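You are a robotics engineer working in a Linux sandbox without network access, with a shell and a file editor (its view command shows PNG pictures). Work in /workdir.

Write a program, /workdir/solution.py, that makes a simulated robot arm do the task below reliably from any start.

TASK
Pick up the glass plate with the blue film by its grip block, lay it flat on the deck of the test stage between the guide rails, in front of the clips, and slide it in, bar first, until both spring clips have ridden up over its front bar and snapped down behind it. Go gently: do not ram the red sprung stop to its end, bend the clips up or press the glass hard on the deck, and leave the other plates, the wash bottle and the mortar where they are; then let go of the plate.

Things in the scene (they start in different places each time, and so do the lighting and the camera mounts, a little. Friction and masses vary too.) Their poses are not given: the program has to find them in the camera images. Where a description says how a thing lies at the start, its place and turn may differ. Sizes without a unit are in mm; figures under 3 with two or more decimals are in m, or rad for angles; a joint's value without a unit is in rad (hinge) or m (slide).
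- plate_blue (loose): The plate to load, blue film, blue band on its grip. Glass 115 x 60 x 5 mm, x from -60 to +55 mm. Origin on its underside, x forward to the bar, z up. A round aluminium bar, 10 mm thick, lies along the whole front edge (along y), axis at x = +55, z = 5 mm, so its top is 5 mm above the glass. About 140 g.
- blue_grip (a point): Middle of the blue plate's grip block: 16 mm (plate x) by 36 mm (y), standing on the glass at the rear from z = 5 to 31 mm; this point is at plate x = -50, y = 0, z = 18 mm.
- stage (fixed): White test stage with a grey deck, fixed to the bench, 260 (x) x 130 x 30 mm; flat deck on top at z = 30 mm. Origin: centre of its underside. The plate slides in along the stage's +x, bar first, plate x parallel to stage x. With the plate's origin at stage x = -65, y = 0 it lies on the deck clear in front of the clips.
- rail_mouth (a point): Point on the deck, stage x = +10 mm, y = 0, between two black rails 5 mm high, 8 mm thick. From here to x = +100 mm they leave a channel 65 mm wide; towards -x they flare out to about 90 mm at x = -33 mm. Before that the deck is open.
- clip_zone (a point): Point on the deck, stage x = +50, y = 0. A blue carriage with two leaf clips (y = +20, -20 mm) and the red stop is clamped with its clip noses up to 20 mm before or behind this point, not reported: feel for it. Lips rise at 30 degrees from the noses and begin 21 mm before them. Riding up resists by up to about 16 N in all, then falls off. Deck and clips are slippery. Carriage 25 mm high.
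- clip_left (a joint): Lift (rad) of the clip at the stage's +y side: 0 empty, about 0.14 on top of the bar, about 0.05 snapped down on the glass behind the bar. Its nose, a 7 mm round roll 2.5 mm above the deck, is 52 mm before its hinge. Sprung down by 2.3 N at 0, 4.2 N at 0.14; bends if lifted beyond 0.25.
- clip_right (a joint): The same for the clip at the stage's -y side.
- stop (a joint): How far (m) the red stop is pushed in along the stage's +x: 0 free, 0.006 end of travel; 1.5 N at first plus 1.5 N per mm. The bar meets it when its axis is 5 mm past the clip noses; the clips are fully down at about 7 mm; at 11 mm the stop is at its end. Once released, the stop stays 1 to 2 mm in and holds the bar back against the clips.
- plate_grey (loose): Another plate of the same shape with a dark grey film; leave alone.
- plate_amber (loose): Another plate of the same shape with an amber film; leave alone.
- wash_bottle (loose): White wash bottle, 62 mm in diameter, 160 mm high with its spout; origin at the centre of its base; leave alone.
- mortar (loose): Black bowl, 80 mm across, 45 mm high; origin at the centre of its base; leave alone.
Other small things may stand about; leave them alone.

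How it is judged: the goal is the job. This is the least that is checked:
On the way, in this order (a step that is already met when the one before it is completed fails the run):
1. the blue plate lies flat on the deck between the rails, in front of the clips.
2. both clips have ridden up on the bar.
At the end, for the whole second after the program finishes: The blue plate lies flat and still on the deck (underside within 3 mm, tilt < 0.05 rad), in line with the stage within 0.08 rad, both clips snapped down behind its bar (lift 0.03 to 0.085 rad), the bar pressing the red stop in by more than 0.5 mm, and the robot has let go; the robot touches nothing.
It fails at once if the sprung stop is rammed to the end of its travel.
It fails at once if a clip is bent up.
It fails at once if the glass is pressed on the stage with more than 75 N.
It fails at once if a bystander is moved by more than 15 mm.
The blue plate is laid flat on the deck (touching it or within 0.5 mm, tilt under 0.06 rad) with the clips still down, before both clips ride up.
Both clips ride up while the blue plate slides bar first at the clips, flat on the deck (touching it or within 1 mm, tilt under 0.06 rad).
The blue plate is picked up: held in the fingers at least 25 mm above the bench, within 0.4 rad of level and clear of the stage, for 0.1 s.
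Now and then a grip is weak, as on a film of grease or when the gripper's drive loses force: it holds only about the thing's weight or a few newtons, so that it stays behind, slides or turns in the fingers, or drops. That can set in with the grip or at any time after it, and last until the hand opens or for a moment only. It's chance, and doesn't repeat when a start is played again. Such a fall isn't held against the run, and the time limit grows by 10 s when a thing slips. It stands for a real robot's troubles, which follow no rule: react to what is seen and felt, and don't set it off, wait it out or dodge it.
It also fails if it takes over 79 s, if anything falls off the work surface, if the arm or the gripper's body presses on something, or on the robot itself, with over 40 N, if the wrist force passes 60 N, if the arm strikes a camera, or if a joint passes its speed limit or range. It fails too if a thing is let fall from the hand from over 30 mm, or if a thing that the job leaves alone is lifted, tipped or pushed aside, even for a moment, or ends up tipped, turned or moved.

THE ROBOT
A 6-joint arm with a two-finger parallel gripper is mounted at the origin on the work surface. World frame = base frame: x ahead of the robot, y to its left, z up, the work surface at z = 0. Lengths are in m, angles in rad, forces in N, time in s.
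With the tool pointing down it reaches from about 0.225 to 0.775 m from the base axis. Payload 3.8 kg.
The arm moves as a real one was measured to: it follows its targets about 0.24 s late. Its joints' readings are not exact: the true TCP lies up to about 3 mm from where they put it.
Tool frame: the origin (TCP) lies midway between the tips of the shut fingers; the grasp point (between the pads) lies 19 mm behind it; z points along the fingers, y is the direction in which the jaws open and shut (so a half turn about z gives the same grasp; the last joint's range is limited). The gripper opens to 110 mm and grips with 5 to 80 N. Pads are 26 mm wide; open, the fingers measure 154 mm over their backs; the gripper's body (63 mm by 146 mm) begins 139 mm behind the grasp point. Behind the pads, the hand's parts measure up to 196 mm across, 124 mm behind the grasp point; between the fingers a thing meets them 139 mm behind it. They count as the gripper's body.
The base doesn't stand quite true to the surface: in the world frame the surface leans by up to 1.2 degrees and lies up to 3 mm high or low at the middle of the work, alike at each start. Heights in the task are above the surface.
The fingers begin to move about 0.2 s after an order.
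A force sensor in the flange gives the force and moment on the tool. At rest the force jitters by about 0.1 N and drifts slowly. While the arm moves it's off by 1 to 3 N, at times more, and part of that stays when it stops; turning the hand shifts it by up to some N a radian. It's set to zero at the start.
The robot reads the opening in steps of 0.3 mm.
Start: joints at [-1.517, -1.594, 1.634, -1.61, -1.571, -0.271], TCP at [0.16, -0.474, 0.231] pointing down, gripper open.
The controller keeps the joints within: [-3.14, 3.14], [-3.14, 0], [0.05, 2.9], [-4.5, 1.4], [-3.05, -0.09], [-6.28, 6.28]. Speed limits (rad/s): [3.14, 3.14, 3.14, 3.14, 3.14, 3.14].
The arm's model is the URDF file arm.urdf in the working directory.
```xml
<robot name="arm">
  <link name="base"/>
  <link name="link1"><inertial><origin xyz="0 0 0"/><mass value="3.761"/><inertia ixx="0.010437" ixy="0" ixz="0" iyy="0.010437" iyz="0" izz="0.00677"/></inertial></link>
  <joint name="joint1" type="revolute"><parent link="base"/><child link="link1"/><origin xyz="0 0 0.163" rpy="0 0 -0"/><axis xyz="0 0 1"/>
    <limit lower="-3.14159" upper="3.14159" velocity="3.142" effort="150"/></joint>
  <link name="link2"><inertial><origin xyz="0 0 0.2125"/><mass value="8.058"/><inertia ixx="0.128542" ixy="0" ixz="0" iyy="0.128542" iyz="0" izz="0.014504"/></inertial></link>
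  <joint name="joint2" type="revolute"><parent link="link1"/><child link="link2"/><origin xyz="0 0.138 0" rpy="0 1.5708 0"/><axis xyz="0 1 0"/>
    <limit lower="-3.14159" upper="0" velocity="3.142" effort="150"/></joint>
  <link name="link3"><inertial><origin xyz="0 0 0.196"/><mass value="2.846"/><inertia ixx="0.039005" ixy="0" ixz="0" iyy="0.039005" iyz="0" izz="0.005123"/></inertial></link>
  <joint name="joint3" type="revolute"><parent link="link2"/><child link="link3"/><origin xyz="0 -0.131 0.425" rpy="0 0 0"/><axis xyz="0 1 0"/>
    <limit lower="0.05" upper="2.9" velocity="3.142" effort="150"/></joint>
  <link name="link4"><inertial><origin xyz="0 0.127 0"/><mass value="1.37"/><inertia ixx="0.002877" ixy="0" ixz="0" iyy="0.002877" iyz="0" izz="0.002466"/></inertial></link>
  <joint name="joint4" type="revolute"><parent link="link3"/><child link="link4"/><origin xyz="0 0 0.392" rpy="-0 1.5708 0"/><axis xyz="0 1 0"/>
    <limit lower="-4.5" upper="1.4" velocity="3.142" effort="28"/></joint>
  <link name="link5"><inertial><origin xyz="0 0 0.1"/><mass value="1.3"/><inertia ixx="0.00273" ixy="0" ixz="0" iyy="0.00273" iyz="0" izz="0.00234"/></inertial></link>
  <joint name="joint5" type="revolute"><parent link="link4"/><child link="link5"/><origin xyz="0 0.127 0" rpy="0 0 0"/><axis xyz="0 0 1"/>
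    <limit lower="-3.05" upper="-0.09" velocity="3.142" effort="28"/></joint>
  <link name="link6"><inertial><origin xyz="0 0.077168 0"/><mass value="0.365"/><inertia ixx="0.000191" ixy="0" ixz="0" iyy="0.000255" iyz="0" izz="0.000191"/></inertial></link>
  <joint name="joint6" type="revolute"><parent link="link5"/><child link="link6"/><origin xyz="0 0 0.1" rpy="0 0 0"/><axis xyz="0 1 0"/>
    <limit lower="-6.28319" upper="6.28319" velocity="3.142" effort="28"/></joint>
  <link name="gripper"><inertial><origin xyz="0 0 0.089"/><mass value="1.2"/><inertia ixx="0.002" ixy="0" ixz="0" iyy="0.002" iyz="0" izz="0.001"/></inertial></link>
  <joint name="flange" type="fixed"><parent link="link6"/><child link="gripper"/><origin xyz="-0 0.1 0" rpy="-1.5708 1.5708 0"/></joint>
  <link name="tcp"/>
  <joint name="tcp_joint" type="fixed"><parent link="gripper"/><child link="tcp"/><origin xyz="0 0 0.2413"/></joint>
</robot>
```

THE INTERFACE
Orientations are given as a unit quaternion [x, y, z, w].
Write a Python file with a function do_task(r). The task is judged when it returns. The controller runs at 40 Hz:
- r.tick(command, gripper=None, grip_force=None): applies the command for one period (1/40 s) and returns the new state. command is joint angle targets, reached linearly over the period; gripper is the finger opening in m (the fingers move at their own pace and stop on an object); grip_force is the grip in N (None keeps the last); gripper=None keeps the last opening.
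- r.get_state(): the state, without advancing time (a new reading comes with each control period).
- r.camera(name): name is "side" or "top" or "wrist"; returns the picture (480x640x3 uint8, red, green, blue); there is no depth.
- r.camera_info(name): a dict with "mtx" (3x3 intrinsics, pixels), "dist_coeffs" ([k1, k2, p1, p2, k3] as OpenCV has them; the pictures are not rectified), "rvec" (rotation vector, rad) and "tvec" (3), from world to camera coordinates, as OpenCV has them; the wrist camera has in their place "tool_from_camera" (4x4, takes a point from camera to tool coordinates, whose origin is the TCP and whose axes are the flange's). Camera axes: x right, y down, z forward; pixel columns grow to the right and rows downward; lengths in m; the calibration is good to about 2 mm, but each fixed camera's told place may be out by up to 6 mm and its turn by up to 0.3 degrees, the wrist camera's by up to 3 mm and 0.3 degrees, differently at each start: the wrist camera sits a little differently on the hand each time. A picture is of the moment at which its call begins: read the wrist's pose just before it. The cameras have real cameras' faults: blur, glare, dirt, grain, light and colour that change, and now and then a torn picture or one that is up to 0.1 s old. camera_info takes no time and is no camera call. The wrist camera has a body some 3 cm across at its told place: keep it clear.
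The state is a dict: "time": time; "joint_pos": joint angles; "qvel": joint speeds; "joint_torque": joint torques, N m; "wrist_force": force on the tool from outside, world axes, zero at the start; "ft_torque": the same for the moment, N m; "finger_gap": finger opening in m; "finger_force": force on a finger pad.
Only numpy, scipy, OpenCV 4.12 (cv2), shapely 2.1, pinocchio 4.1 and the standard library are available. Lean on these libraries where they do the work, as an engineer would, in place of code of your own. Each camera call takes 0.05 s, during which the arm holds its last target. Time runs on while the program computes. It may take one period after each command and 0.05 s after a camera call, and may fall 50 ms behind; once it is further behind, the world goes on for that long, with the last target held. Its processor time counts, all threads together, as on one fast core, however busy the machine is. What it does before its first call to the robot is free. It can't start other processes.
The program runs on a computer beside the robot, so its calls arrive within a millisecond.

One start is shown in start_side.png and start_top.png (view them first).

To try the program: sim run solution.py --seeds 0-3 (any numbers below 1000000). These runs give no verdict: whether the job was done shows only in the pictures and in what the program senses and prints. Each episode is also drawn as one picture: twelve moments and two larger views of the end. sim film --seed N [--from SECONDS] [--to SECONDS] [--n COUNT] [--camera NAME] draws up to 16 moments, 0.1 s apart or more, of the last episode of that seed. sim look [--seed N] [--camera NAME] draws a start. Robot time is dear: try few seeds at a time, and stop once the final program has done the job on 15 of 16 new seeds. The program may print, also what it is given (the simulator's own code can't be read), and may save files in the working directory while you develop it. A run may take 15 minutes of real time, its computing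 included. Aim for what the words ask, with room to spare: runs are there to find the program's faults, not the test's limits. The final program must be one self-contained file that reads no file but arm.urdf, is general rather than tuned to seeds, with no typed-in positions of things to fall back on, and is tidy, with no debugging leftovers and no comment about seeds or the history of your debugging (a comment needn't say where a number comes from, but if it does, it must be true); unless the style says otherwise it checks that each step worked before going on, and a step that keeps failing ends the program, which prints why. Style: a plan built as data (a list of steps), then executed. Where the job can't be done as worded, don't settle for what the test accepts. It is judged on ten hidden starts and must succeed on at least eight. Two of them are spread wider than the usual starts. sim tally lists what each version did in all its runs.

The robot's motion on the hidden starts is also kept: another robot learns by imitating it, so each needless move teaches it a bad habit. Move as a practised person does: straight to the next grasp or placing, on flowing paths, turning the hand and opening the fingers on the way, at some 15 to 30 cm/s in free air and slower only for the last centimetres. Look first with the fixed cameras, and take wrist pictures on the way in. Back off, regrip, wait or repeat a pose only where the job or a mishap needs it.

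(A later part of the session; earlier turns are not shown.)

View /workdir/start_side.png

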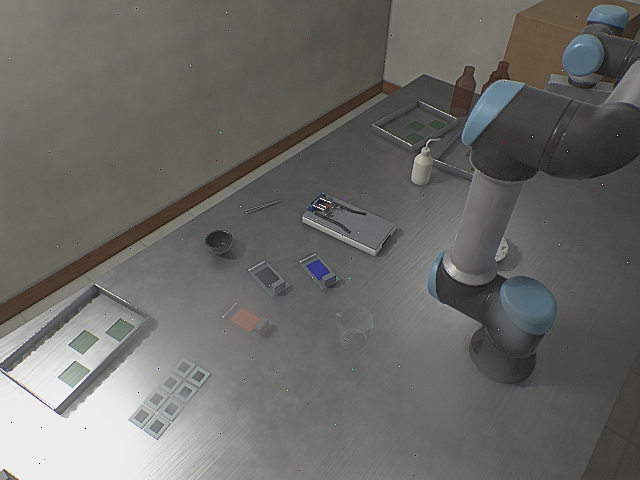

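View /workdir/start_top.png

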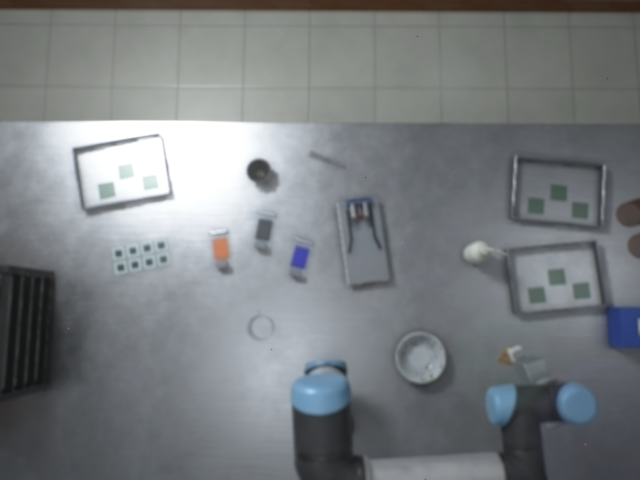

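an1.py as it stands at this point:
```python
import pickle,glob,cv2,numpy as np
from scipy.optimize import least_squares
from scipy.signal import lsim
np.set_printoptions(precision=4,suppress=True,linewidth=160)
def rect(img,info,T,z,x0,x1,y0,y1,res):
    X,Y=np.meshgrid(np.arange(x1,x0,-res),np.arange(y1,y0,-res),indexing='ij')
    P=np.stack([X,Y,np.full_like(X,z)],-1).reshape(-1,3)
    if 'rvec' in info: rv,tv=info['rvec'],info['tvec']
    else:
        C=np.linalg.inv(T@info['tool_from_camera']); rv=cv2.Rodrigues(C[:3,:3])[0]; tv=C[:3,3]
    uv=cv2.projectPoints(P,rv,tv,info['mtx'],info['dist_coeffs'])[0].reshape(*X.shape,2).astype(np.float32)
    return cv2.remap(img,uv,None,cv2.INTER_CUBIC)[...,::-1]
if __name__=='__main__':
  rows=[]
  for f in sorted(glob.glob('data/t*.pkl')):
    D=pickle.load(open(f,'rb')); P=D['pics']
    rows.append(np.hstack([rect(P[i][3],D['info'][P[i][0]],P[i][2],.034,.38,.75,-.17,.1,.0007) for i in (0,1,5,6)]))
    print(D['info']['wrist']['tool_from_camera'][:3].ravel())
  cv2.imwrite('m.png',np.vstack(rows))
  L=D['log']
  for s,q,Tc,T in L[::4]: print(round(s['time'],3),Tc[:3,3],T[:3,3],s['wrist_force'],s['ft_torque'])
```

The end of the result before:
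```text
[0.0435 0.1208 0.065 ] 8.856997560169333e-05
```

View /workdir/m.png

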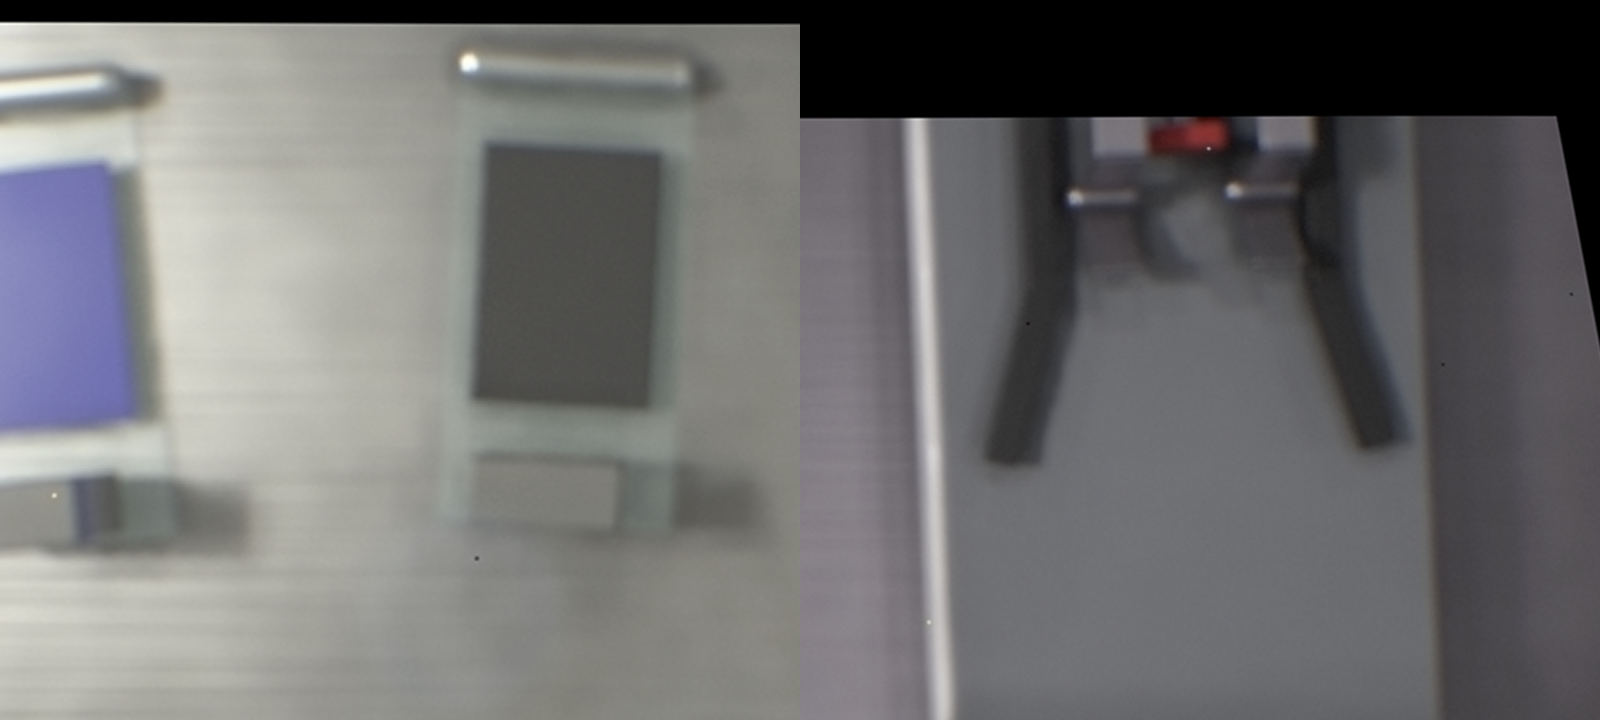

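```bash
cd /workdir; mkdir -p looks; for s in $(seq 1 40); do for c in top side; do f=$(sim look --seed $s --camera $c | awk '{print $2}'); mv $f looks/${c}_$s.png; done; done
cat > an3.py <<'E'
from an1 import *
Ds=[pickle.load(open(f,'rb')) for f in sorted(glob.glob('data/t*.pkl'))]
for D in Ds: print([ (D['info'][c]['rvec'],D['info'][c]['tvec'],D['info'][c]['mtx'][0,0]) for c in ('top','side')])
ims=[cv2.resize(cv2.imread(f'looks/side_{i}.png')[170:400,170:440],None,fx=1.4,fy=1.4) for i in range(1,21)]
cv2.imwrite('m.png',np.vstack([np.hstack(ims[i:i+5]) for i in range(0,20,5)]))
E
python an3.py
```

View /workdir/m.png

```text
[(array([ 2.1694, -2.1209,  0.1345]), array([0.0205, 0.5501, 1.6258]), np.float64(537.59)), (array([ 0.9113, -2.4888,  1.0915]), array([0.4248, 0.2949, 1.0802]), np.float64(457.75333333333333))]
[(array([ 2.1604, -2.1274,  0.1834]), array([0.0018, 0.5731, 1.6147]), np.float64(537.59)), (array([ 0.924 , -2.5002,  1.0502]), array([0.4466, 0.3003, 1.0969]), np.float64(457.75333333333333))]
[(array([ 2.1103, -2.1549,  0.1607]), array([0.0375, 0.5633, 1.6097]), np.float64(537.59)), (array([ 0.8855, -2.5127,  1.0393]), array([0.4502, 0.2709, 1.0811]), np.float64(457.75333333333333))]
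```

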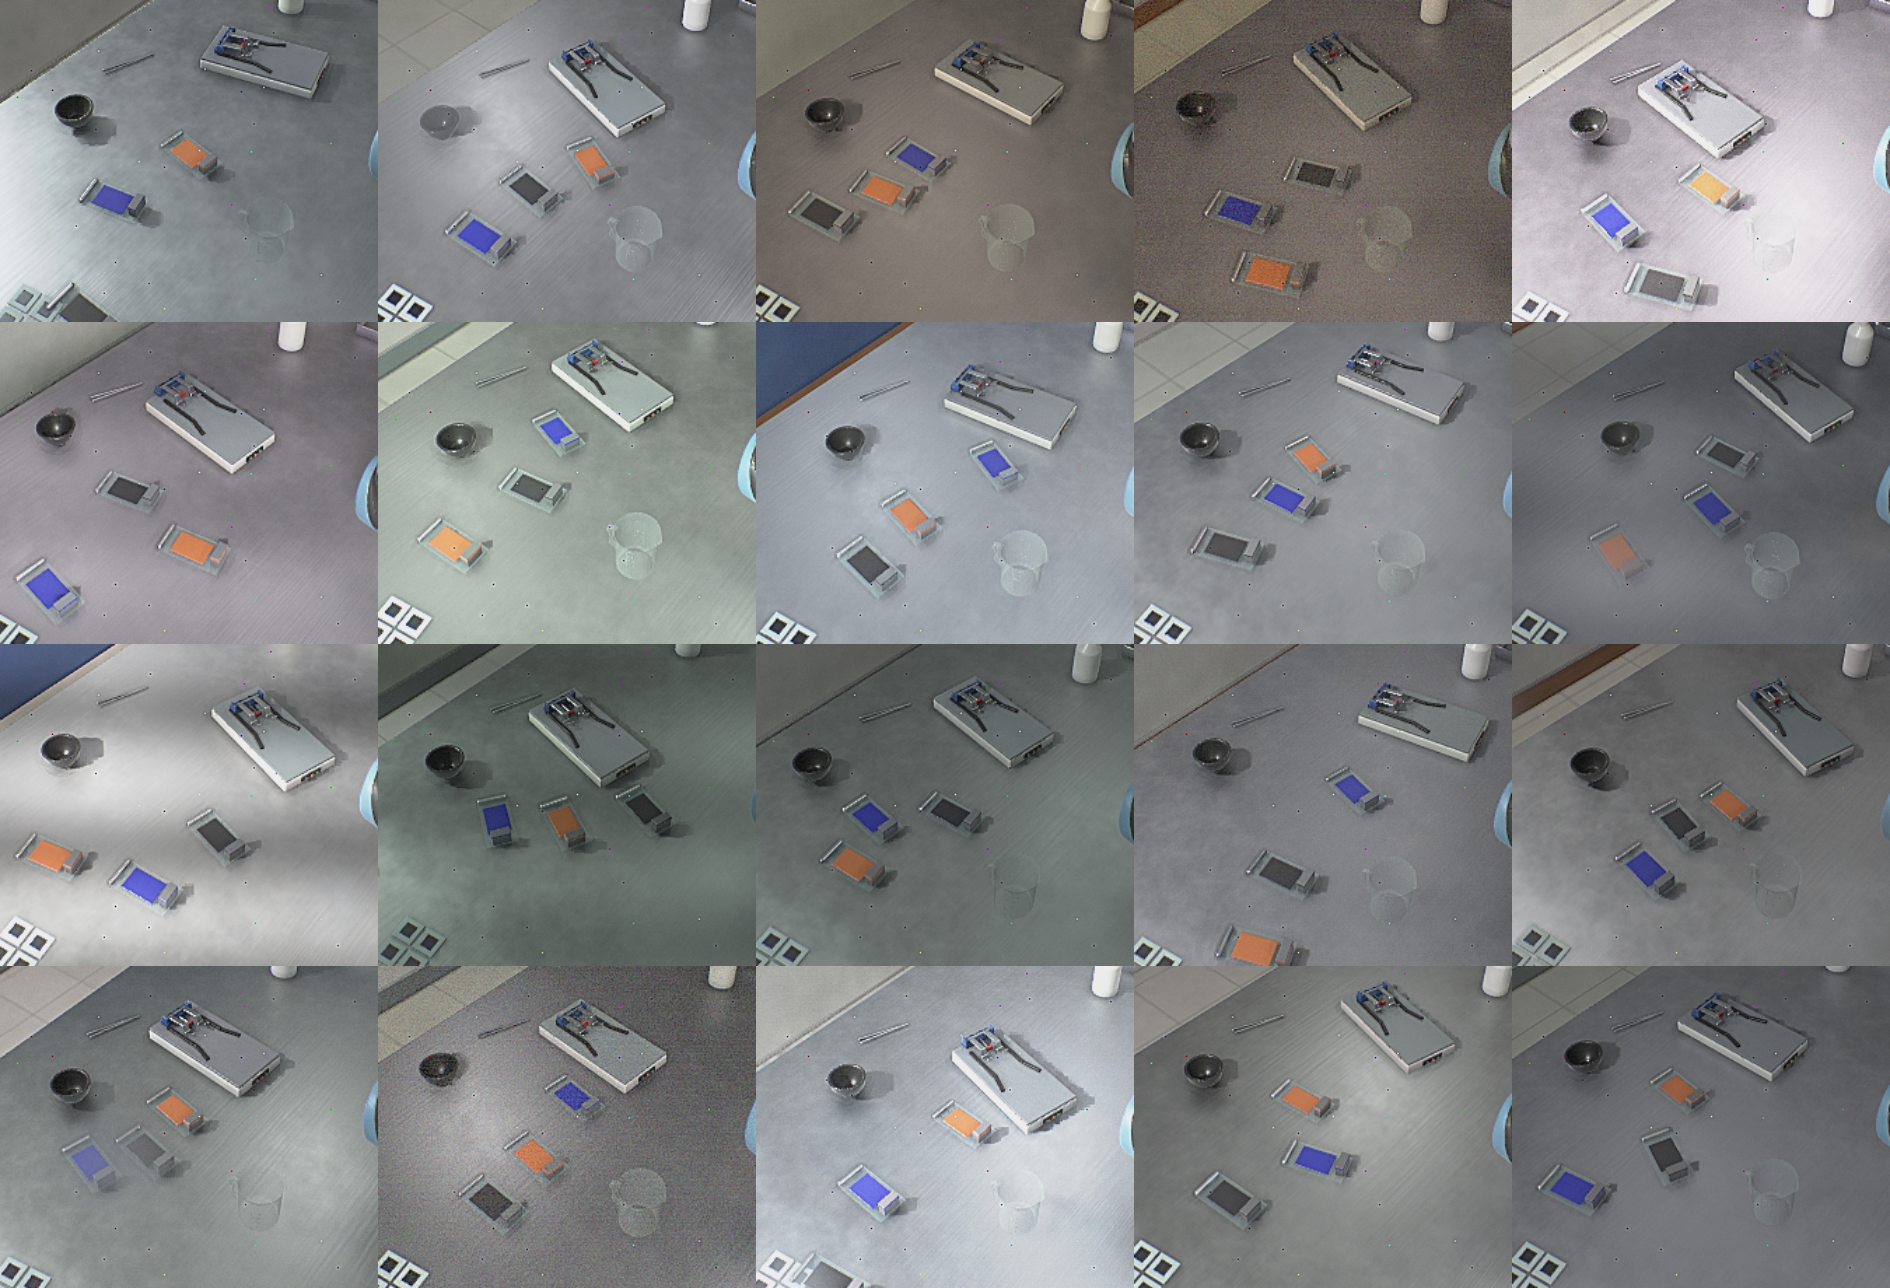

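```bash
cd /workdir; cat > vis.py <<'E'
import cv2
import numpy as np
import pinocchio as pin
from scipy.optimize import least_squares

cv2.setNumThreads(1)
MM = 1e-3

# ---------------------------------------------------------------- geometry
# A pose is (x, y, z, roll, pitch, yaw); a frame is its 4x4 matrix.
X, Y, Z, ROLL, PITCH, YAW = range(6)

GLASS_TOP = 5 * MM
FILM_X, FILM_HALF = 2.5 * MM, (32 * MM, 22 * MM)      # film's middle and half sizes
BAR_X, GRIP_X, GRIP_WIDTH = 55 * MM, -50 * MM, 36 * MM
DECK_Z, RAIL_HEIGHT, RAIL_WIDTH = 30 * MM, 5 * MM, 8 * MM
RAIL_LINE = np.array([[-33, 47.5], [10, 36.5], [100, 36.5]]) * MM    # middle of the +y rail


def frame(pose):
    T = np.eye(4)
    T[:3, :3] = pin.rpy.rpyToMatrix(*map(float, pose[3:]))
    T[:3, 3] = pose[:3]
    return T


def pose_of(T):
    return np.r_[T[:3, 3], pin.rpy.matrixToRpy(np.ascontiguousarray(T[:3, :3]))]


def shift(x=0.0, y=0.0, z=0.0):
    return frame(np.array([x, y, z, 0, 0, 0]))


def apply(T, points):
    return points @ T[:3, :3].T + T[:3, 3]


def wrap(angle):
    return (angle + np.pi) % (2 * np.pi) - np.pi


# -------------------------------------------------------------- perception
class View:
    """A picture and the place of its camera in some frame."""

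    def __init__(self, image, info, camera, speed=0.0):
        self.image, self.info, self.camera, self.speed = image, info, camera, speed

    def sample(self, points):
        """Colours at 3-D points (..., 3); NaN outside the picture."""
        local = apply(np.linalg.inv(self.camera), points.reshape(-1, 3))
        uv = cv2.projectPoints(local, np.zeros(3), np.zeros(3), self.info["mtx"], self.info["dist_coeffs"])[0]
        uv = uv.reshape(len(points), -1, 2).astype(np.float32)
        return self._lookup(uv).reshape(points.shape)

    def plan(self, T, x_range, y_range, step):
        """The picture redrawn on the xy plane of frame T: columns along x, rows along y."""
        M = np.linalg.inv(self.camera) @ T @ shift(x_range[0], y_range[0])
        H = np.c_[M[:3, 0] * step, M[:3, 1] * step, M[:3, 3]]
        size = (round(np.ptp(x_range) / step) + 1, round(np.ptp(y_range) / step) + 1)
        uv = cv2.initUndistortRectifyMap(self.info["mtx"], self.info["dist_coeffs"], np.linalg.inv(H),
                                         np.eye(3), size, cv2.CV_32FC2)[0]
        return self._lookup(uv)

    def _lookup(self, uv):
        return cv2.remap(self.image, uv, None, cv2.INTER_LINEAR, borderValue=(np.nan,) * 3)


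def develop(picture):
    """Float picture without hot pixels, scaled so that the bench is grey and about 1."""
    grey = np.median(picture[::8, ::8].reshape(-1, 3), axis=0) + 1.0
    return cv2.transform(cv2.medianBlur(picture, 3).astype(np.float32), np.diag(1 / grey))


def fixed_view(picture, info):
    T = np.eye(4)
    T[:3, :3], T[:3, 3] = cv2.Rodrigues(np.asarray(info["rvec"], float))[0], info["tvec"]
    return View(develop(picture), info, np.linalg.inv(T))


def blueness(rgb):
    return rgb[..., 2] - np.maximum(rgb[..., 0], rgb[..., 1])


def darkness(rgb):
    return -np.log(rgb.mean(axis=-1) + 0.05)


def edge(a, b, z, count, side):
    """Rows (point, outward normal) along the line a-b; side +1 puts the normal to its left."""
    a, b = np.asarray(a, float), np.asarray(b, float)
    along = (b - a) / np.linalg.norm(b - a)
    points = a + np.outer((np.arange(count) + 0.5) / count, b - a)
    return np.c_[points, np.full(count, z), np.tile([-side * along[1], side * along[0], 0], (count, 1))]


def film_outline():
    hx, hy = FILM_HALF
    trim = 3 * MM
    return np.vstack([edge((FILM_X + s * hx, trim - hy), (FILM_X + s * hx, hy - trim), GLASS_TOP, 10, -s) for s in (1, -1)]
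                     + [edge((FILM_X - hx + trim, s * hy), (FILM_X + hx - trim, s * hy), GLASS_TOP, 10, s) for s in (1, -1)])


def rail_outline():
    rows, top = [], DECK_Z + RAIL_HEIGHT
    for s in (1, -1):
        tip, knee, end = RAIL_LINE * (1, s)
        for a, b, count in ((tip, knee, 10), (knee, end, 14)):
            for side in (1, -1):
                e = edge(a, b, top, count, side)
                e[:, :3] += e[:, 3:] * RAIL_WIDTH / 2
                rows.append(e)
        along = (knee - tip) / np.linalg.norm(knee - tip)
        across = np.array([-along[1], along[0]]) * 2.5 * MM
        rows.append(edge(tip - across, tip + across, top, 4, 1))
    return np.vstack(rows)


FILM_OUTLINE, RAIL_OUTLINE = film_outline(), rail_outline()


def trace(view, pose, outline, channel, reach, least, foot=None):
    """Find the outline's edges near pose: where `channel` falls fastest going outward.

    Returns rows (model point, normal, camera centre, seen point), the last two in the view's frame.
    Upright sides that face the camera are traced at their foot."""
    T = frame(pose)
    points, normals = outline[:, :3].copy(), outline[:, 3:]
    if foot is not None:
        eye = apply(np.linalg.inv(T), view.camera[:3, 3])
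        points[np.sum((eye - points) * normals, axis=1) > 0, 2] = foot
    step = 0.5 * MM
    s = np.arange(-reach - 2 * MM, reach + 2.1 * MM, step)
    profile = channel(view.sample(apply(T, points[:, None] + s[:, None] * normals[:, None])))
    fall = -np.gradient(cv2.GaussianBlur(profile, (5, 1), 1.2), axis=1)[:, 3:-3] / (step / MM)
    seen = np.isfinite(fall).all(axis=1)
    fall = np.nan_to_num(fall)
    k, rows = fall[:, 1:-1].argmax(axis=1) + 1, np.arange(len(fall))
    a, b, c = fall[rows, k - 1], fall[rows, k], fall[rows, k + 1]
    offset = s[k + 3] + step * np.clip((a - c) / (2 * (a - 2 * b + c) - 1e-9), -1, 1)
    found = apply(T, points + offset[:, None] * normals)
    good = seen & (b > least) & (b >= a) & (b >= c)
    return np.c_[points, normals, np.tile(view.camera[:3, 3], (len(points), 1)), found][good]


def misfit(pose, edges):
    """Distance of each traced edge from the outline at pose, along its normal."""
    inverse = np.linalg.inv(frame(pose))
    eye, found = apply(inverse, edges[:, 6:9]), apply(inverse, edges[:, 9:12])
    hit = eye + (found - eye) * ((edges[:, 2] - eye[:, 2]) / (found[:, 2] - eye[:, 2]))[:, None]
    return np.sum((hit - edges[:, :3]) * edges[:, 3:6], axis=1)


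def fit(pose, edges, slack, noise=0.5 * MM, prior=None):
    """Robust fit of a pose to edges; slack maps each free coordinate to its spread about the prior."""
    free, spread = list(slack), np.array(list(slack.values()))
    prior = pose if prior is None else prior

    def full(u):
        p = prior.copy()
        p[free] += u * spread
        return p

    def residuals(u):
        e = misfit(full(u), edges) / noise
        return np.r_[np.sign(e) * np.sqrt(np.log1p(e * e)), u]

    return full(least_squares(residuals, (pose - prior)[free] / spread, method="lm", x_scale="jac", xtol=1e-4, ftol=1e-4, max_nfev=150).x)


FLAT = {X: 0.05, Y: 0.05, YAW: 0.5}


def lock_on(view, pose, outline, channel, reaches, least, foot=None, slack=FLAT):
    """Pull pose onto the edges in one view; returns it with the edges that agree with it."""
    for reach in reaches:
        edges = trace(view, pose, outline, channel, reach, least, foot)
        if len(edges) < 12:
            return pose, edges[:0]
        pose = fit(pose, edges, slack, noise=reach / 4)
    return pose, edges[np.abs(misfit(pose, edges)) < reach / 2]


def find_film(view, x_range, y_range, z, step):
    """The film-like blue patch that stands out most on the plane z: (quality, pose), heading modulo pi."""
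    rgb = view.plan(shift(z=z + GLASS_TOP), x_range, y_range, step)
    blue = cv2.GaussianBlur(np.nan_to_num(blueness(rgb) / (rgb[..., 2] + 0.15)), (0, 0), 1.0)
    size = round(80 * MM / step) | 1
    blue = cv2.morphologyEx(np.maximum(blue, -0.05), cv2.MORPH_TOPHAT, np.ones((size, size), np.uint8))
    core = cv2.erode(blue, np.ones((round(20 * MM / step) | 1,) * 2, np.uint8))
    best = (0.0, None)
    for _ in range(4):
        _, level, _, (col, row) = cv2.minMaxLoc(core)
        if level < 0.08:
            break
        labels = cv2.connectedComponents((blue > 0.55 * level).astype(np.uint8))[1]
        patch = labels == labels[row, col]
        core[patch] = 0
        m = cv2.moments(patch.astype(np.uint8), True)
        spread, axes = np.linalg.eigh(np.array([[m["mu20"], m["mu11"]], [m["mu11"], m["mu02"]]]) / m["m00"])
        half = np.sqrt(3 * spread[::-1] + 1e-6) * step
        quality = level * np.exp(-np.sum(np.log(half / FILM_HALF) ** 2) / 0.1)
        if quality > best[0]:
            middle = np.array([x_range[0], y_range[0]]) + np.array([m["m10"], m["m01"]]) / m["m00"] * step
            best = (quality, np.r_[middle, z, 0, 0, np.arctan2(axes[1, 1], axes[0, 1])])
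    return best


def headed(film, heading):
    """Plate pose from the film's middle and axis, taking the direction nearer to `heading`."""
    pose = film.copy()
    pose[YAW] = heading + wrap(2 * (film[YAW] - heading)) / 2
    pose[:2] -= FILM_X * np.array([np.cos(pose[YAW]), np.sin(pose[YAW])])
    return pose


def bar_evidence(view, pose):
    """How much more the front end than the rear end looks like a bar across the whole width."""
    def ridge(sign):
        middle = FILM_X + sign * (BAR_X - FILM_X)
        strip = darkness(view.plan(frame(pose) @ shift(middle, 0, GLASS_TOP), (-7 * MM, 7 * MM), (-26 * MM, 27 * MM), MM))
        bands = np.diff(strip, axis=1).reshape(6, 9, -1).mean(axis=1)
        return np.sqrt(max(np.min(bands @ bands.mean(axis=0)), 0.0))
    return ridge(1) - ridge(-1)


def stage_pattern(yaw, step):
    """Zero-mean pattern of the dark rails on the plain deck, centred on the stage's origin."""
    half, fine = round(0.145 / step), 16
    turn = frame(np.array([0, 0, 0, 0, 0, yaw]))[:2, :2]

    def pixels(points):
        return np.round((np.asarray(points) @ turn.T / step + half) * fine).astype(np.int32)
    rails, deck = np.zeros((2, 2 * half + 1, 2 * half + 1), np.uint8)
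    cv2.polylines(rails, [pixels(RAIL_LINE * (1, s)) for s in (1, -1)], False, 255, 1, cv2.LINE_AA, 4)
    cv2.fillPoly(deck, [pixels(np.array([[-120, -56], [5, -56], [5, 56], [-120, 56]]) * MM)], 255, cv2.LINE_AA, 4)
    rails, deck = rails.astype(np.float32), deck.astype(np.float32)
    rails *= 1 + 2 * deck / 255
    deck *= cv2.dilate(rails, np.ones((3, 3))) == 0
    return rails / rails.sum() - 2 * deck / deck.sum()


BENCH_X, BENCH_Y = (0.1, 0.9), (-0.7, 0.7)
STAGE_STEP = 4 * MM
STAGE_PATTERNS = [(yaw, stage_pattern(yaw, STAGE_STEP)) for yaw in np.radians(np.arange(-180, 180, 6))]


def find_stage(view):
    """Best match of the rails anywhere on the bench: (quality, pose)."""
    dark = darkness(view.plan(shift(z=DECK_Z + RAIL_HEIGHT / 2), BENCH_X, BENCH_Y, STAGE_STEP))
    ridges = cv2.morphologyEx(np.nan_to_num(dark), cv2.MORPH_TOPHAT, np.ones((5, 5), np.uint8))
    ridges = np.minimum(ridges, 0.3) / 0.3
    best = (0.0, None)
    for yaw, pattern in STAGE_PATTERNS:
        _, score, _, (col, row) = cv2.minMaxLoc(cv2.filter2D(ridges, -1, pattern, borderType=cv2.BORDER_CONSTANT))
        if score > best[0]:
            best = (score, np.array([BENCH_X[0] + col * STAGE_STEP, BENCH_Y[0] + row * STAGE_STEP, 0, 0, 0, yaw]))
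    return best
E
cat > t1.py <<'E'
from vis import *
import pickle,glob,time
np.set_printoptions(precision=3,suppress=True,linewidth=200)
D=pickle.load(open(sorted(glob.glob('data/t*.pkl'))[0],'rb'))
for s in range(1,41):
    o=f'{s:2d} '
    for c in ('top','side'):
        v=fixed_view(cv2.imread(f'looks/{c}_{s}.png')[...,::-1].copy(),D['info'][c])
        t=time.process_time(); q,f=find_film(v,BENCH_X,BENCH_Y,0,3*MM); t1=time.process_time(); qs,st=find_stage(v); t2=time.process_time()
        st2,e=lock_on(v,st,RAIL_OUTLINE,darkness,(5*MM,4*MM),0.015,DECK_Z)
        p=headed(f,0) if f is not None else np.zeros(6)
        o+=f'| {q:.2f} {p[[0,1,5]]} bar {bar_evidence(v,p):5.2f} st {qs:.2f} {st2[[0,1,5]]} {len(e)} '
    print(o,f'{t1-t:.3f} {t2-t1:.3f} {time.process_time()-t2:.3f}')
E
python t1.py
```

```text
 1 | 0.56 [0.536 0.317 0.289] bar  0.10 st 0.89 [ 0.563 -0.162  0.325] 81 | 0.43 [0.557 0.274 0.243] bar  0.23 st 0.83 [ 0.583 -0.22   0.279] 46  0.011 0.399 0.016
 2 | 0.54 [0.505 0.38  0.136] bar -0.02 st 0.91 [ 0.586 -0.067 -0.237] 80 | 0.50 [0.514 0.344 0.08 ] bar  0.25 st 0.93 [ 0.593 -0.1   -0.279] 77  0.008 0.340 0.012
 3 | 0.52 [0.561 0.137 0.069] bar  0.00 st 0.84 [ 0.58  -0.143  0.048] 70 | 0.45 [0.562 0.142 0.042] bar  0.15 st 0.78 [ 0.58  -0.138  0.033] 67  0.007 0.284 0.013
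 4 | 0.45 [0.522 0.298 0.328] bar  0.01 st 0.88 [ 0.582 -0.092 -0.247] 81 | 0.50 [0.55  0.3   0.292] bar  0.10 st 0.80 [ 0.626 -0.105 -0.257] 63  0.006 0.274 0.009
 5 | 0.36 [ 0.538  0.351 -0.106] bar  0.03 st 0.79 [ 0.616  0.031 -0.085] 76 | 0.44 [ 0.543  0.323 -0.205] bar  0.09 st 0.80 [ 0.617  0.005 -0.123] 61  0.007 0.274 0.009
 6 | 0.57 [ 0.506  0.459 -0.052] bar  0.12 st 0.86 [ 0.574 -0.026 -0.063] 79 | 0.47 [ 0.538  0.444 -0.177] bar  0.09 st 0.93 [ 0.596 -0.042 -0.105] 88  0.008 0.280 0.009
 7 | 0.54 [ 0.587  0.056 -0.288] bar  0.05 st 0.90 [ 0.592 -0.127 -0.171] 80 | 0.50 [ 0.631  0.016 -0.563] bar  0.00 st 0.82 [ 0.65  -0.178 -0.157] 53  0.006 0.277 0.016
 8 | 0.85 [ 0.47   0.052 -0.32 ] bar  0.06 st 0.89 [ 0.552 -0.098  0.16 ] 84 | 0.46 [ 0.475  0.008 -0.525] bar  0.00 st 0.84 [ 0.556 -0.143  0.158] 63  0.005 0.267 0.010
 9 | 0.46 [0.528 0.226 0.261] bar  0.01 st 0.81 [ 0.582 -0.18   0.21 ] 83 | 0.49 [0.544 0.189 0.117] bar  0.06 st 0.85 [ 0.581 -0.226  0.099] 56  0.007 0.289 0.010
10 | 0.48 [ 0.474  0.179 -0.197] bar  0.04 st 0.80 [ 0.551 -0.183 -0.207] 69 | 0.46 [ 0.455  0.147 -0.297] bar  0.03 st 0.85 [ 0.532 -0.217 -0.253] 78  0.009 0.347 0.008
11 | 0.38 [0.408 0.327 0.175] bar  0.01 st 0.70 [ 0.465 -0.1   -0.25 ] 68 | 0.49 [0.449 0.302 0.086] bar  0.11 st 0.84 [ 0.515 -0.151 -0.302] 56  0.007 0.355 0.013
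12 | 0.49 [ 0.58   0.299 -0.54 ] bar  0.00 st 0.85 [ 0.602  0.014 -0.172] 81 | 0.47 [ 0.595  0.226 -0.629] bar  0.10 st 0.85 [ 0.614 -0.063 -0.215] 55  0.010 0.403 0.011
13 | 0.43 [ 0.593  0.257 -0.032] bar  0.02 st 0.84 [ 0.609 -0.111 -0.111] 76 | 0.53 [ 0.602  0.229 -0.225] bar  0.00 st 0.86 [ 0.601 -0.14  -0.196] 57  0.008 0.387 0.011
14 | 0.52 [ 0.511  0.063 -0.194] bar  0.00 st 0.94 [ 0.523 -0.193  0.217] 81 | 0.44 [ 0.497  0.042 -0.349] bar -0.01 st 0.87 [ 0.507 -0.213  0.197] 56  0.009 0.390 0.012
15 | 0.40 [ 0.494  0.31  -0.088] bar  0.02 st 0.84 [ 0.533 -0.167 -0.265] 84 | 0.48 [ 0.488  0.29  -0.187] bar  0.05 st 0.87 [ 0.511 -0.19  -0.327] 76  0.008 0.258 0.008
16 | 0.43 [ 0.549  0.303 -0.224] bar  0.04 st 0.82 [ 0.573 -0.063 -0.045] 73 | 0.27 [ 0.598  0.296 -0.366] bar  0.00 st 0.82 [ 0.639 -0.096 -0.09 ] 55  0.007 0.433 0.013
17 | 0.53 [ 0.55   0.065 -0.092] bar  0.08 st 0.91 [ 0.607 -0.088 -0.085] 66 | 0.46 [ 0.561  0.042 -0.222] bar  0.00 st 0.75 [ 0.624 -0.118 -0.088] 56  0.010 0.420 0.019
18 | 0.46 [0.533 0.332 0.002] bar  0.01 st 0.80 [ 0.503 -0.053 -0.253] 79 | 0.42 [ 0.514  0.313 -0.166] bar  0.00 st 0.88 [ 0.495 -0.075 -0.262] 82  0.010 0.372 0.013
19 | 0.54 [0.431 0.224 0.411] bar  0.03 st 0.91 [ 0.562 -0.163 -0.242] 79 | 0.49 [0.468 0.182 0.292] bar  0.16 st 0.88 [ 0.59  -0.226 -0.31 ] 71  0.009 0.323 0.010
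20 | 0.48 [0.571 0.43  0.231] bar -0.00 st 0.88 [ 0.602 -0.069  0.02 ] 72 | 0.48 [0.592 0.37  0.144] bar  0.11 st 0.83 [ 0.634 -0.149  0.007] 49  0.009 0.359 0.015
21 | 0.51 [ 0.492  0.136 -0.28 ] bar  0.00 st 0.92 [ 0.532 -0.016 -0.207] 77 | 0.49 [ 0.51   0.099 -0.53 ] bar -0.01 st 0.81 [ 0.542 -0.051 -0.256] 81  0.011 0.358 0.012
22 | 0.45 [0.448 0.171 0.385] bar  0.01 st 0.95 [ 0.498 -0.172  0.128] 88 | 0.49 [0.452 0.146 0.351] bar  0.12 st 0.85 [ 0.498 -0.202  0.071] 54  0.008 0.275 0.009
23 | 0.45 [0.56  0.329 0.074] bar -0.02 st 0.89 [ 0.6   -0.033 -0.24 ] 76 | 0.48 [ 0.587  0.272 -0.017] bar  0.09 st 0.84 [ 0.639 -0.112 -0.26 ] 51  0.006 0.265 0.015
24 | 0.64 [ 0.538  0.067 -0.162] bar  0.01 st 0.96 [ 0.578 -0.069  0.006] 84 | 0.41 [ 0.567  0.03  -0.349] bar  0.00 st 0.85 [ 0.62  -0.113  0.011] 54  0.009 0.385 0.013
25 | 0.47 [ 0.59   0.203 -0.014] bar  0.01 st 0.81 [ 0.486 -0.255 -0.024] 70 | 0.53 [ 0.583  0.157 -0.208] bar  0.00 st 0.81 [ 0.462 -0.312 -0.121] 48  0.008 0.391 0.011
26 | 0.46 [0.406 0.384 0.294] bar  0.03 st 0.92 [ 0.479 -0.272  0.117] 88 | 0.41 [0.395 0.36  0.24 ] bar  0.15 st 0.86 [ 0.475 -0.297  0.112] 54  0.008 0.372 0.013
27 | 0.44 [0.421 0.436 0.056] bar -0.03 st 0.84 [ 0.503 -0.173 -0.11 ] 82 | 0.48 [ 0.429  0.408 -0.043] bar  0.13 st 0.87 [ 0.498 -0.229 -0.166] 60  0.008 0.368 0.013
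28 | 0.60 [ 0.477  0.357 -0.319] bar  0.09 st 0.90 [ 0.523 -0.117 -0.275] 71 | 0.48 [ 0.539  0.331 -0.429] bar  0.16 st 0.84 [ 0.561 -0.156 -0.355] 69  0.008 0.365 0.013
29 | 0.54 [ 0.569  0.008 -0.   ] bar  0.01 st 0.86 [ 0.59  -0.201 -0.092] 75 | 0.37 [ 0.583 -0.023 -0.223] bar -0.01 st 0.79 [ 0.594 -0.24  -0.163] 60  0.011 0.376 0.012
30 | 0.52 [0.393 0.428 0.27 ] bar  0.13 st 0.94 [ 0.482 -0.062  0.109] 88 | 0.45 [0.415 0.389 0.221] bar  0.25 st 0.83 [ 0.492 -0.113  0.052] 63  0.005 0.250 0.010
31 | 0.51 [0.543 0.203 0.162] bar -0.01 st 0.85 [ 0.581 -0.082 -0.016] 72 | 0.39 [0.575 0.162 0.038] bar  0.03 st 0.90 [ 0.611 -0.127 -0.077] 73  0.005 0.250 0.009
32 | 0.63 [ 0.565  0.144 -0.194] bar  0.05 st 0.92 [ 0.561 -0.138 -0.065] 80 | 0.51 [ 0.578  0.108 -0.499] bar  0.00 st 0.87 [ 0.558 -0.179 -0.143] 63  0.006 0.245 0.008
33 | 0.54 [0.552 0.179 0.102] bar -0.01 st 0.92 [ 0.568 -0.204 -0.15 ] 87 | 0.34 [ 0.578  0.13  -0.065] bar -0.03 st 0.88 [ 0.593 -0.27  -0.201] 66  0.005 0.242 0.008
34 | 0.56 [0.568 0.134 0.042] bar  0.07 st 0.90 [ 0.517 -0.065  0.082] 78 | 0.39 [ 0.614  0.101 -0.006] bar  0.14 st 0.84 [ 0.583 -0.108  0.138] 51  0.006 0.253 0.009
35 | 0.51 [0.377 0.357 0.726] bar  0.08 st 0.90 [ 0.508 -0.068  0.32 ] 88 | 0.48 [0.401 0.351 0.616] bar  0.27 st 0.83 [ 0.513 -0.076  0.209] 52  0.005 0.251 0.006
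36 | 0.53 [ 0.578  0.046 -0.019] bar  0.02 st 0.86 [ 0.559 -0.11  -0.056] 83 | 0.48 [ 0.594 -0.015 -0.254] bar  0.00 st 0.88 [ 0.572 -0.172 -0.108] 66  0.005 0.254 0.006
37 | 0.57 [0.505 0.091 0.32 ] bar  0.08 st 0.85 [ 0.565 -0.074  0.156] 73 | 0.49 [0.55  0.083 0.21 ] bar  0.18 st 0.88 [ 0.605 -0.088  0.087] 59  0.006 0.277 0.010
38 | 0.56 [0.55  0.225 0.169] bar  0.05 st 0.95 [ 0.58  -0.064  0.089] 88 | 0.42 [0.563 0.189 0.139] bar -0.02 st 0.82 [ 0.615 -0.114  0.055] 53  0.011 0.319 0.012
39 | 0.40 [0.462 0.327 0.025] bar -0.04 st 0.56 [ 0.589  0.003 -0.098] 56 | 0.42 [ 0.477  0.282 -0.095] bar  0.05 st 0.86 [ 0.6   -0.061 -0.15 ] 65  0.005 0.311 0.014
40 | 0.57 [ 0.432  0.193 -0.276] bar  0.13 st 0.90 [ 0.522 -0.181 -0.226] 77 | 0.48 [ 0.456  0.184 -0.452] bar  0.12 st 0.92 [ 0.528 -0.205 -0.306] 78  0.008 0.374 0.012
```

```bash
cd /workdir; cat > ctl.py <<'E'


# ------------------------------------------------------------------ motion
DT, LAG = 1 / 40, 0.24
HAND_FROM_TOOL = np.diag([-1.0, 1.0, -1.0, 1.0])      # hand frame: at the TCP, z up, x towards the camera
LEVEL, ALL = [X, Y, ROLL, PITCH, YAW], list(range(6))


class Mishap(Exception):
    """A step did not work."""


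def progress(t, duration, ramp):
    """Share of a stroke done at time t: constant speed between sine-shaped ramps."""
    def rise(u):
        return 0.0 if u <= 0 else u - ramp / 2 if u >= ramp else (u - ramp / np.pi * np.sin(np.pi * u / ramp)) / 2
    return (rise(t) - rise(t - duration + ramp)) / (duration - ramp)


class Arm:
    """Moves the hand by overlapping smooth strokes, so that paths flow and can be corrected on the way."""

    def __init__(self, robot):
        self.model = pin.buildModelFromUrdf("arm.urdf")
        self.data, self.tcp = self.model.createData(), self.model.getFrameId("tcp")
        self.robot, self.camera_info = robot, robot.camera_info("wrist")
        self.state = robot.get_state()
        self.joints = np.array(self.state["joint_pos"])
        self.base, self.strokes = pose_of(self.hand()), []
        self.opening, self.grip_force = None, None
        self.forces = deque([np.array(self.state["wrist_force"])], maxlen=40)

    @property
    def time(self):
        return self.state["time"]

    def tool(self, joints):
        pin.framesForwardKinematics(self.model, self.data, np.asarray(joints))
        return self.data.oMf[self.tcp].homogeneous

    def hand(self):
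        """Measured frame of the hand."""
        return self.tool(self.state["joint_pos"]) @ HAND_FROM_TOOL

    def jacobian(self, joints):
        return pin.computeFrameJacobian(self.model, self.data, np.asarray(joints), self.tcp)

    def speed(self):
        return np.linalg.norm((self.jacobian(self.state["joint_pos"]) @ self.state["qvel"])[:3])

    def force(self, ticks):
        return np.mean(list(self.forces)[-ticks:], axis=0)

    def target(self, time):
        return self.base + sum(delta * progress(time - start, duration, ramp) for delta, start, duration, ramp in self.strokes)

    def goal(self):
        return self.base + sum(stroke[0] for stroke in self.strokes)

    def remaining(self):
        return max([start + duration - self.time for _, start, duration, _ in self.strokes] + [0.0])

    def stroke(self, delta, duration, delay=0.0, ramp=0.55):
        self.state = self.robot.get_state()
        self.strokes.append((np.asarray(delta, float), self.time + delay, duration, min(ramp, duration / 2)))

    def go(self, pose, axes, duration, delay=0.0):
        """Add the stroke that makes the given coordinates end at pose."""
        delta = pose - self.goal()
        delta[YAW] = wrap(delta[YAW])
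        self.stroke(np.where(np.isin(ALL, axes), delta, 0.0), duration, delay)

    def hold(self, pose):
        self.base, self.strokes = np.array(pose), []

    def tick(self):
        wanted = frame(self.target(self.robot.get_state()["time"] + DT)) @ HAND_FROM_TOOL
        for _ in range(3):
            error = pin.log6(pin.SE3(np.linalg.inv(self.tool(self.joints)) @ wanted)).vector
            self.joints = self.joints + np.linalg.solve(self.jacobian(self.joints), error)
        self.state = self.robot.tick(self.joints, self.opening, self.grip_force)
        self.forces.append(np.array(self.state["wrist_force"]))

    def wait(self, seconds):
        end = self.time + seconds
        while self.time < end - DT / 2:
            self.tick()

    def look(self):
        """A wrist picture, placed in the world."""
        self.state = self.robot.get_state()
        camera, speed = self.tool(self.state["joint_pos"]) @ self.camera_info["tool_from_camera"], self.speed()
        return View(develop(self.robot.camera("wrist")), self.camera_info, camera, speed)


class Track:
    """A pose fitted to the edges seen in the latest wrist pictures."""

    def __init__(self, pose, slack):
        self.prior, self.pose, self.slack, self.seen = pose.copy(), pose.copy(), slack, deque(maxlen=7)

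    def add(self, edges, speed):
        self.seen.append((edges, np.full(len(edges), 0.6 * MM + 0.02 * speed)))
        edges, noise = (np.concatenate(part) for part in zip(*self.seen))
        self.pose = fit(self.pose, edges, self.slack, noise, self.prior)


def do_task(r):
    np.set_printoptions(precision=4,suppress=True,linewidth=200)
    arm=Arm(r)
    v=fixed_view(r.camera('top'),r.camera_info('top'))
    q,f=find_film(v,BENCH_X,BENCH_Y,0,3*MM); qs,st=find_stage(v)
    st,e=lock_on(v,st,RAIL_OUTLINE,darkness,(5*MM,4*MM),0.015,DECK_Z)
    plate=Track(headed(f,0),{X:.02,Y:.02,Z:.003,YAW:.2}); print(q,plate.pose,qs,st)
    GR=shift(GRIP_X,0,11*MM)
    g=pose_of(frame(plate.pose)@GR); T=np.linalg.norm((g-arm.goal())[:2])/.3+.55
    arm.go(g,LEVEL,T); arm.go(np.full(6,.13),[Z],T); arm.go(g,[Z],1.3,T-.35); arm.opening=.066
    nxt=0
    while arm.remaining()>0:
        arm.tick(); h=pose_of(arm.hand())
        if arm.time>nxt and np.linalg.norm((h-g)[:2])<.12 and h[2]>.03:
            nxt=arm.time+.2; v=arm.look(); p=plate.pose
            q,f=find_film(v,p[0]+np.array([-.09,.09]),p[1]+np.array([-.09,.09]),p[2],2*MM)
            if q<.1: print('nofilm',q); continue
            p,e=lock_on(v,headed(f,p[YAW]),FILM_OUTLINE,blueness,(4*MM,2*MM),.02)
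            if len(e)>25:
                plate.add(e,v.speed); g=pose_of(frame(plate.pose)@GR); arm.go(g,ALL,.45)
            print(f'{arm.time:.2f} z{h[2]:.3f} v{v.speed:.2f} q{q:.2f}',len(e),p[[0,1,5]],plate.pose[[0,1,2,5]],f'bar {bar_evidence(v,p):.3f}')
    arm.wait(.1); arm.opening=.02; arm.grip_force=50
    t0=arm.time
    while arm.state['finger_force']<35 and arm.time<t0+2: arm.tick()
    print('grip',arm.time-t0,arm.state['finger_gap'],arm.state['finger_force'])
    def inhand(v,ref):
        H=arm.hand(); v2=View(v.image,v.info,HAND_FROM_TOOL@v.info['tool_from_camera'])
        p,e=lock_on(v2,ref,FILM_OUTLINE,blueness,(4*MM,2*MM),.02)
        p6=fit(p,e,{X:.01,Y:.01,Z:.01,PITCH:.2,YAW:.1}) if len(e)>12 else p
        print(f'  {arm.time:.2f} hand',len(e),p[[0,1,5]],p6[[0,2,4]]); return p
    held=pose_of(np.linalg.inv(arm.hand())@frame(plate.pose)); print(held)
    held=inhand(arm.look(),held)
    stage=Track(st,{X:.01,Y:.01,Z:.003,YAW:.02})
    def place(): return pose_of(frame(stage.pose)@shift(-65*MM,0,DECK_Z+6*MM)@np.linalg.inv(frame(held)))
    g=place(); T=np.linalg.norm((g-arm.goal())[:2])/.27+.55
    arm.stroke([0,0,.065,0,0,0],.75); arm.go(g,LEVEL,T,.4); arm.go(g,[Z],.9,T+.2)
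    while arm.remaining()>0:
        arm.tick(); h=pose_of(arm.hand())
        if arm.time>nxt:
            nxt=arm.time+.2; v=arm.look(); inhand(v,held)
            if np.linalg.norm((h-g)[:2])<.1:
                P=np.linalg.inv(arm.hand()@frame(held)); eye=apply(P,v.camera[:3,3]); pts=apply(P@frame(stage.pose),RAIL_OUTLINE[:,:3])
                hit=eye+(pts-eye)*((.005-eye[2])/(pts[:,2]-eye[2]))[:,None]
                o=RAIL_OUTLINE[(abs(hit[:,1])>.033)|(hit[:,0]>.065)]
                p,e=lock_on(v,stage.pose,o,darkness,(8*MM,4*MM,2*MM),.03,DECK_Z)
                if len(e)>25: stage.add(e,v.speed); g=place(); arm.go(g,ALL,.45)
                print(f'{arm.time:.2f} z{h[2]:.3f} v{v.speed:.2f}',len(e),p[[0,1,5]],stage.pose[[0,1,2,5]])
    arm.wait(.3); f0=arm.force(8); b=arm.goal(); print('pre',arm.time,b)
    while (arm.force(2)-f0)[2]<3 and b[2]>g[2]-.015:
        b[2]-=.005*DT; arm.hold(b); arm.tick()
    print('touch',arm.time,pose_of(arm.hand()),g[2]-.006)
    b[2]=arm.hand()[2,3]; arm.hold(b); arm.wait(.6); inhand(arm.look(),held)
    R=frame(stage.pose)[:3,:3]; S=np.linalg.inv(frame(stage.pose)); s0=None; pk=0; stop=.09; s=(S@arm.hand()@frame(held))[0,3]+BAR_X; fell=False;n=0
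    while s<stop:
        f=R.T@(arm.force(3)-f0); sa=(S@arm.hand()@frame(held))[0,3]+BAR_X
        s+=.012*DT; b[:3]+=R@np.array([.012,np.clip(f[1]*.0003,-.003,.003),np.clip((f[2]-4)*.0003,-.003,.003)])*DT
        arm.hold(b); arm.tick(); pk=max(pk,-f[0]); n+=1
        if pk>5 and not fell and -f[0]<pk*.5: fell=True; stop=sa+.008; print('fell',sa,pk)
        if n%40==0: inhand(arm.look(),held)
    arm.wait(.6); inhand(arm.look(),held); arm.opening=.066; arm.wait(.7); inhand(arm.look(),held)
    arm.stroke([0,0,.07,0,0,0],.8); arm.wait(1); arm.look()
    global DEBUG; DEBUG=dict(stage=stage.pose,held=held,f0=f0)
E
cat > dev.py <<'E'
import numpy as np, pickle, time, os, traceback
G={}
exec(compile(open('cur.py').read(),'cur.py','exec'),G)
class W:
    def __init__(s,r): s.r=r; s.log=[]; s.pics=[]
    def tick(s,c,g=None,f=None):
        st=s.r.tick(c,g,f); s.log.append((st,np.array(c),g)); return st
    def get_state(s): return s.r.get_state()
    def camera_info(s,n): return s.r.camera_info(n)
    def camera(s,n):
        st=s.r.get_state(); im=s.r.camera(n); s.pics.append((n,st,im)); return im
def do_task(r):
    w=W(r); tag=f"{int(abs(r.camera_info('top')['tvec'][0])*1e6)}"
    try: G['do_task'](w)
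    except Exception: traceback.print_exc(); print(traceback.format_exc())
    print('log',tag)
    pickle.dump(dict(log=w.log,pics=w.pics,info={c:r.camera_info(c) for c in('top','side','wrist')},dbg=G.get('DEBUG')),open(f'data/r{tag}.pkl','wb'))
E
(echo "from collections import deque"; cat vis.py ctl.py) > cur.py; sim run dev.py --seeds 1-2; python -c "import matplotlib"
```

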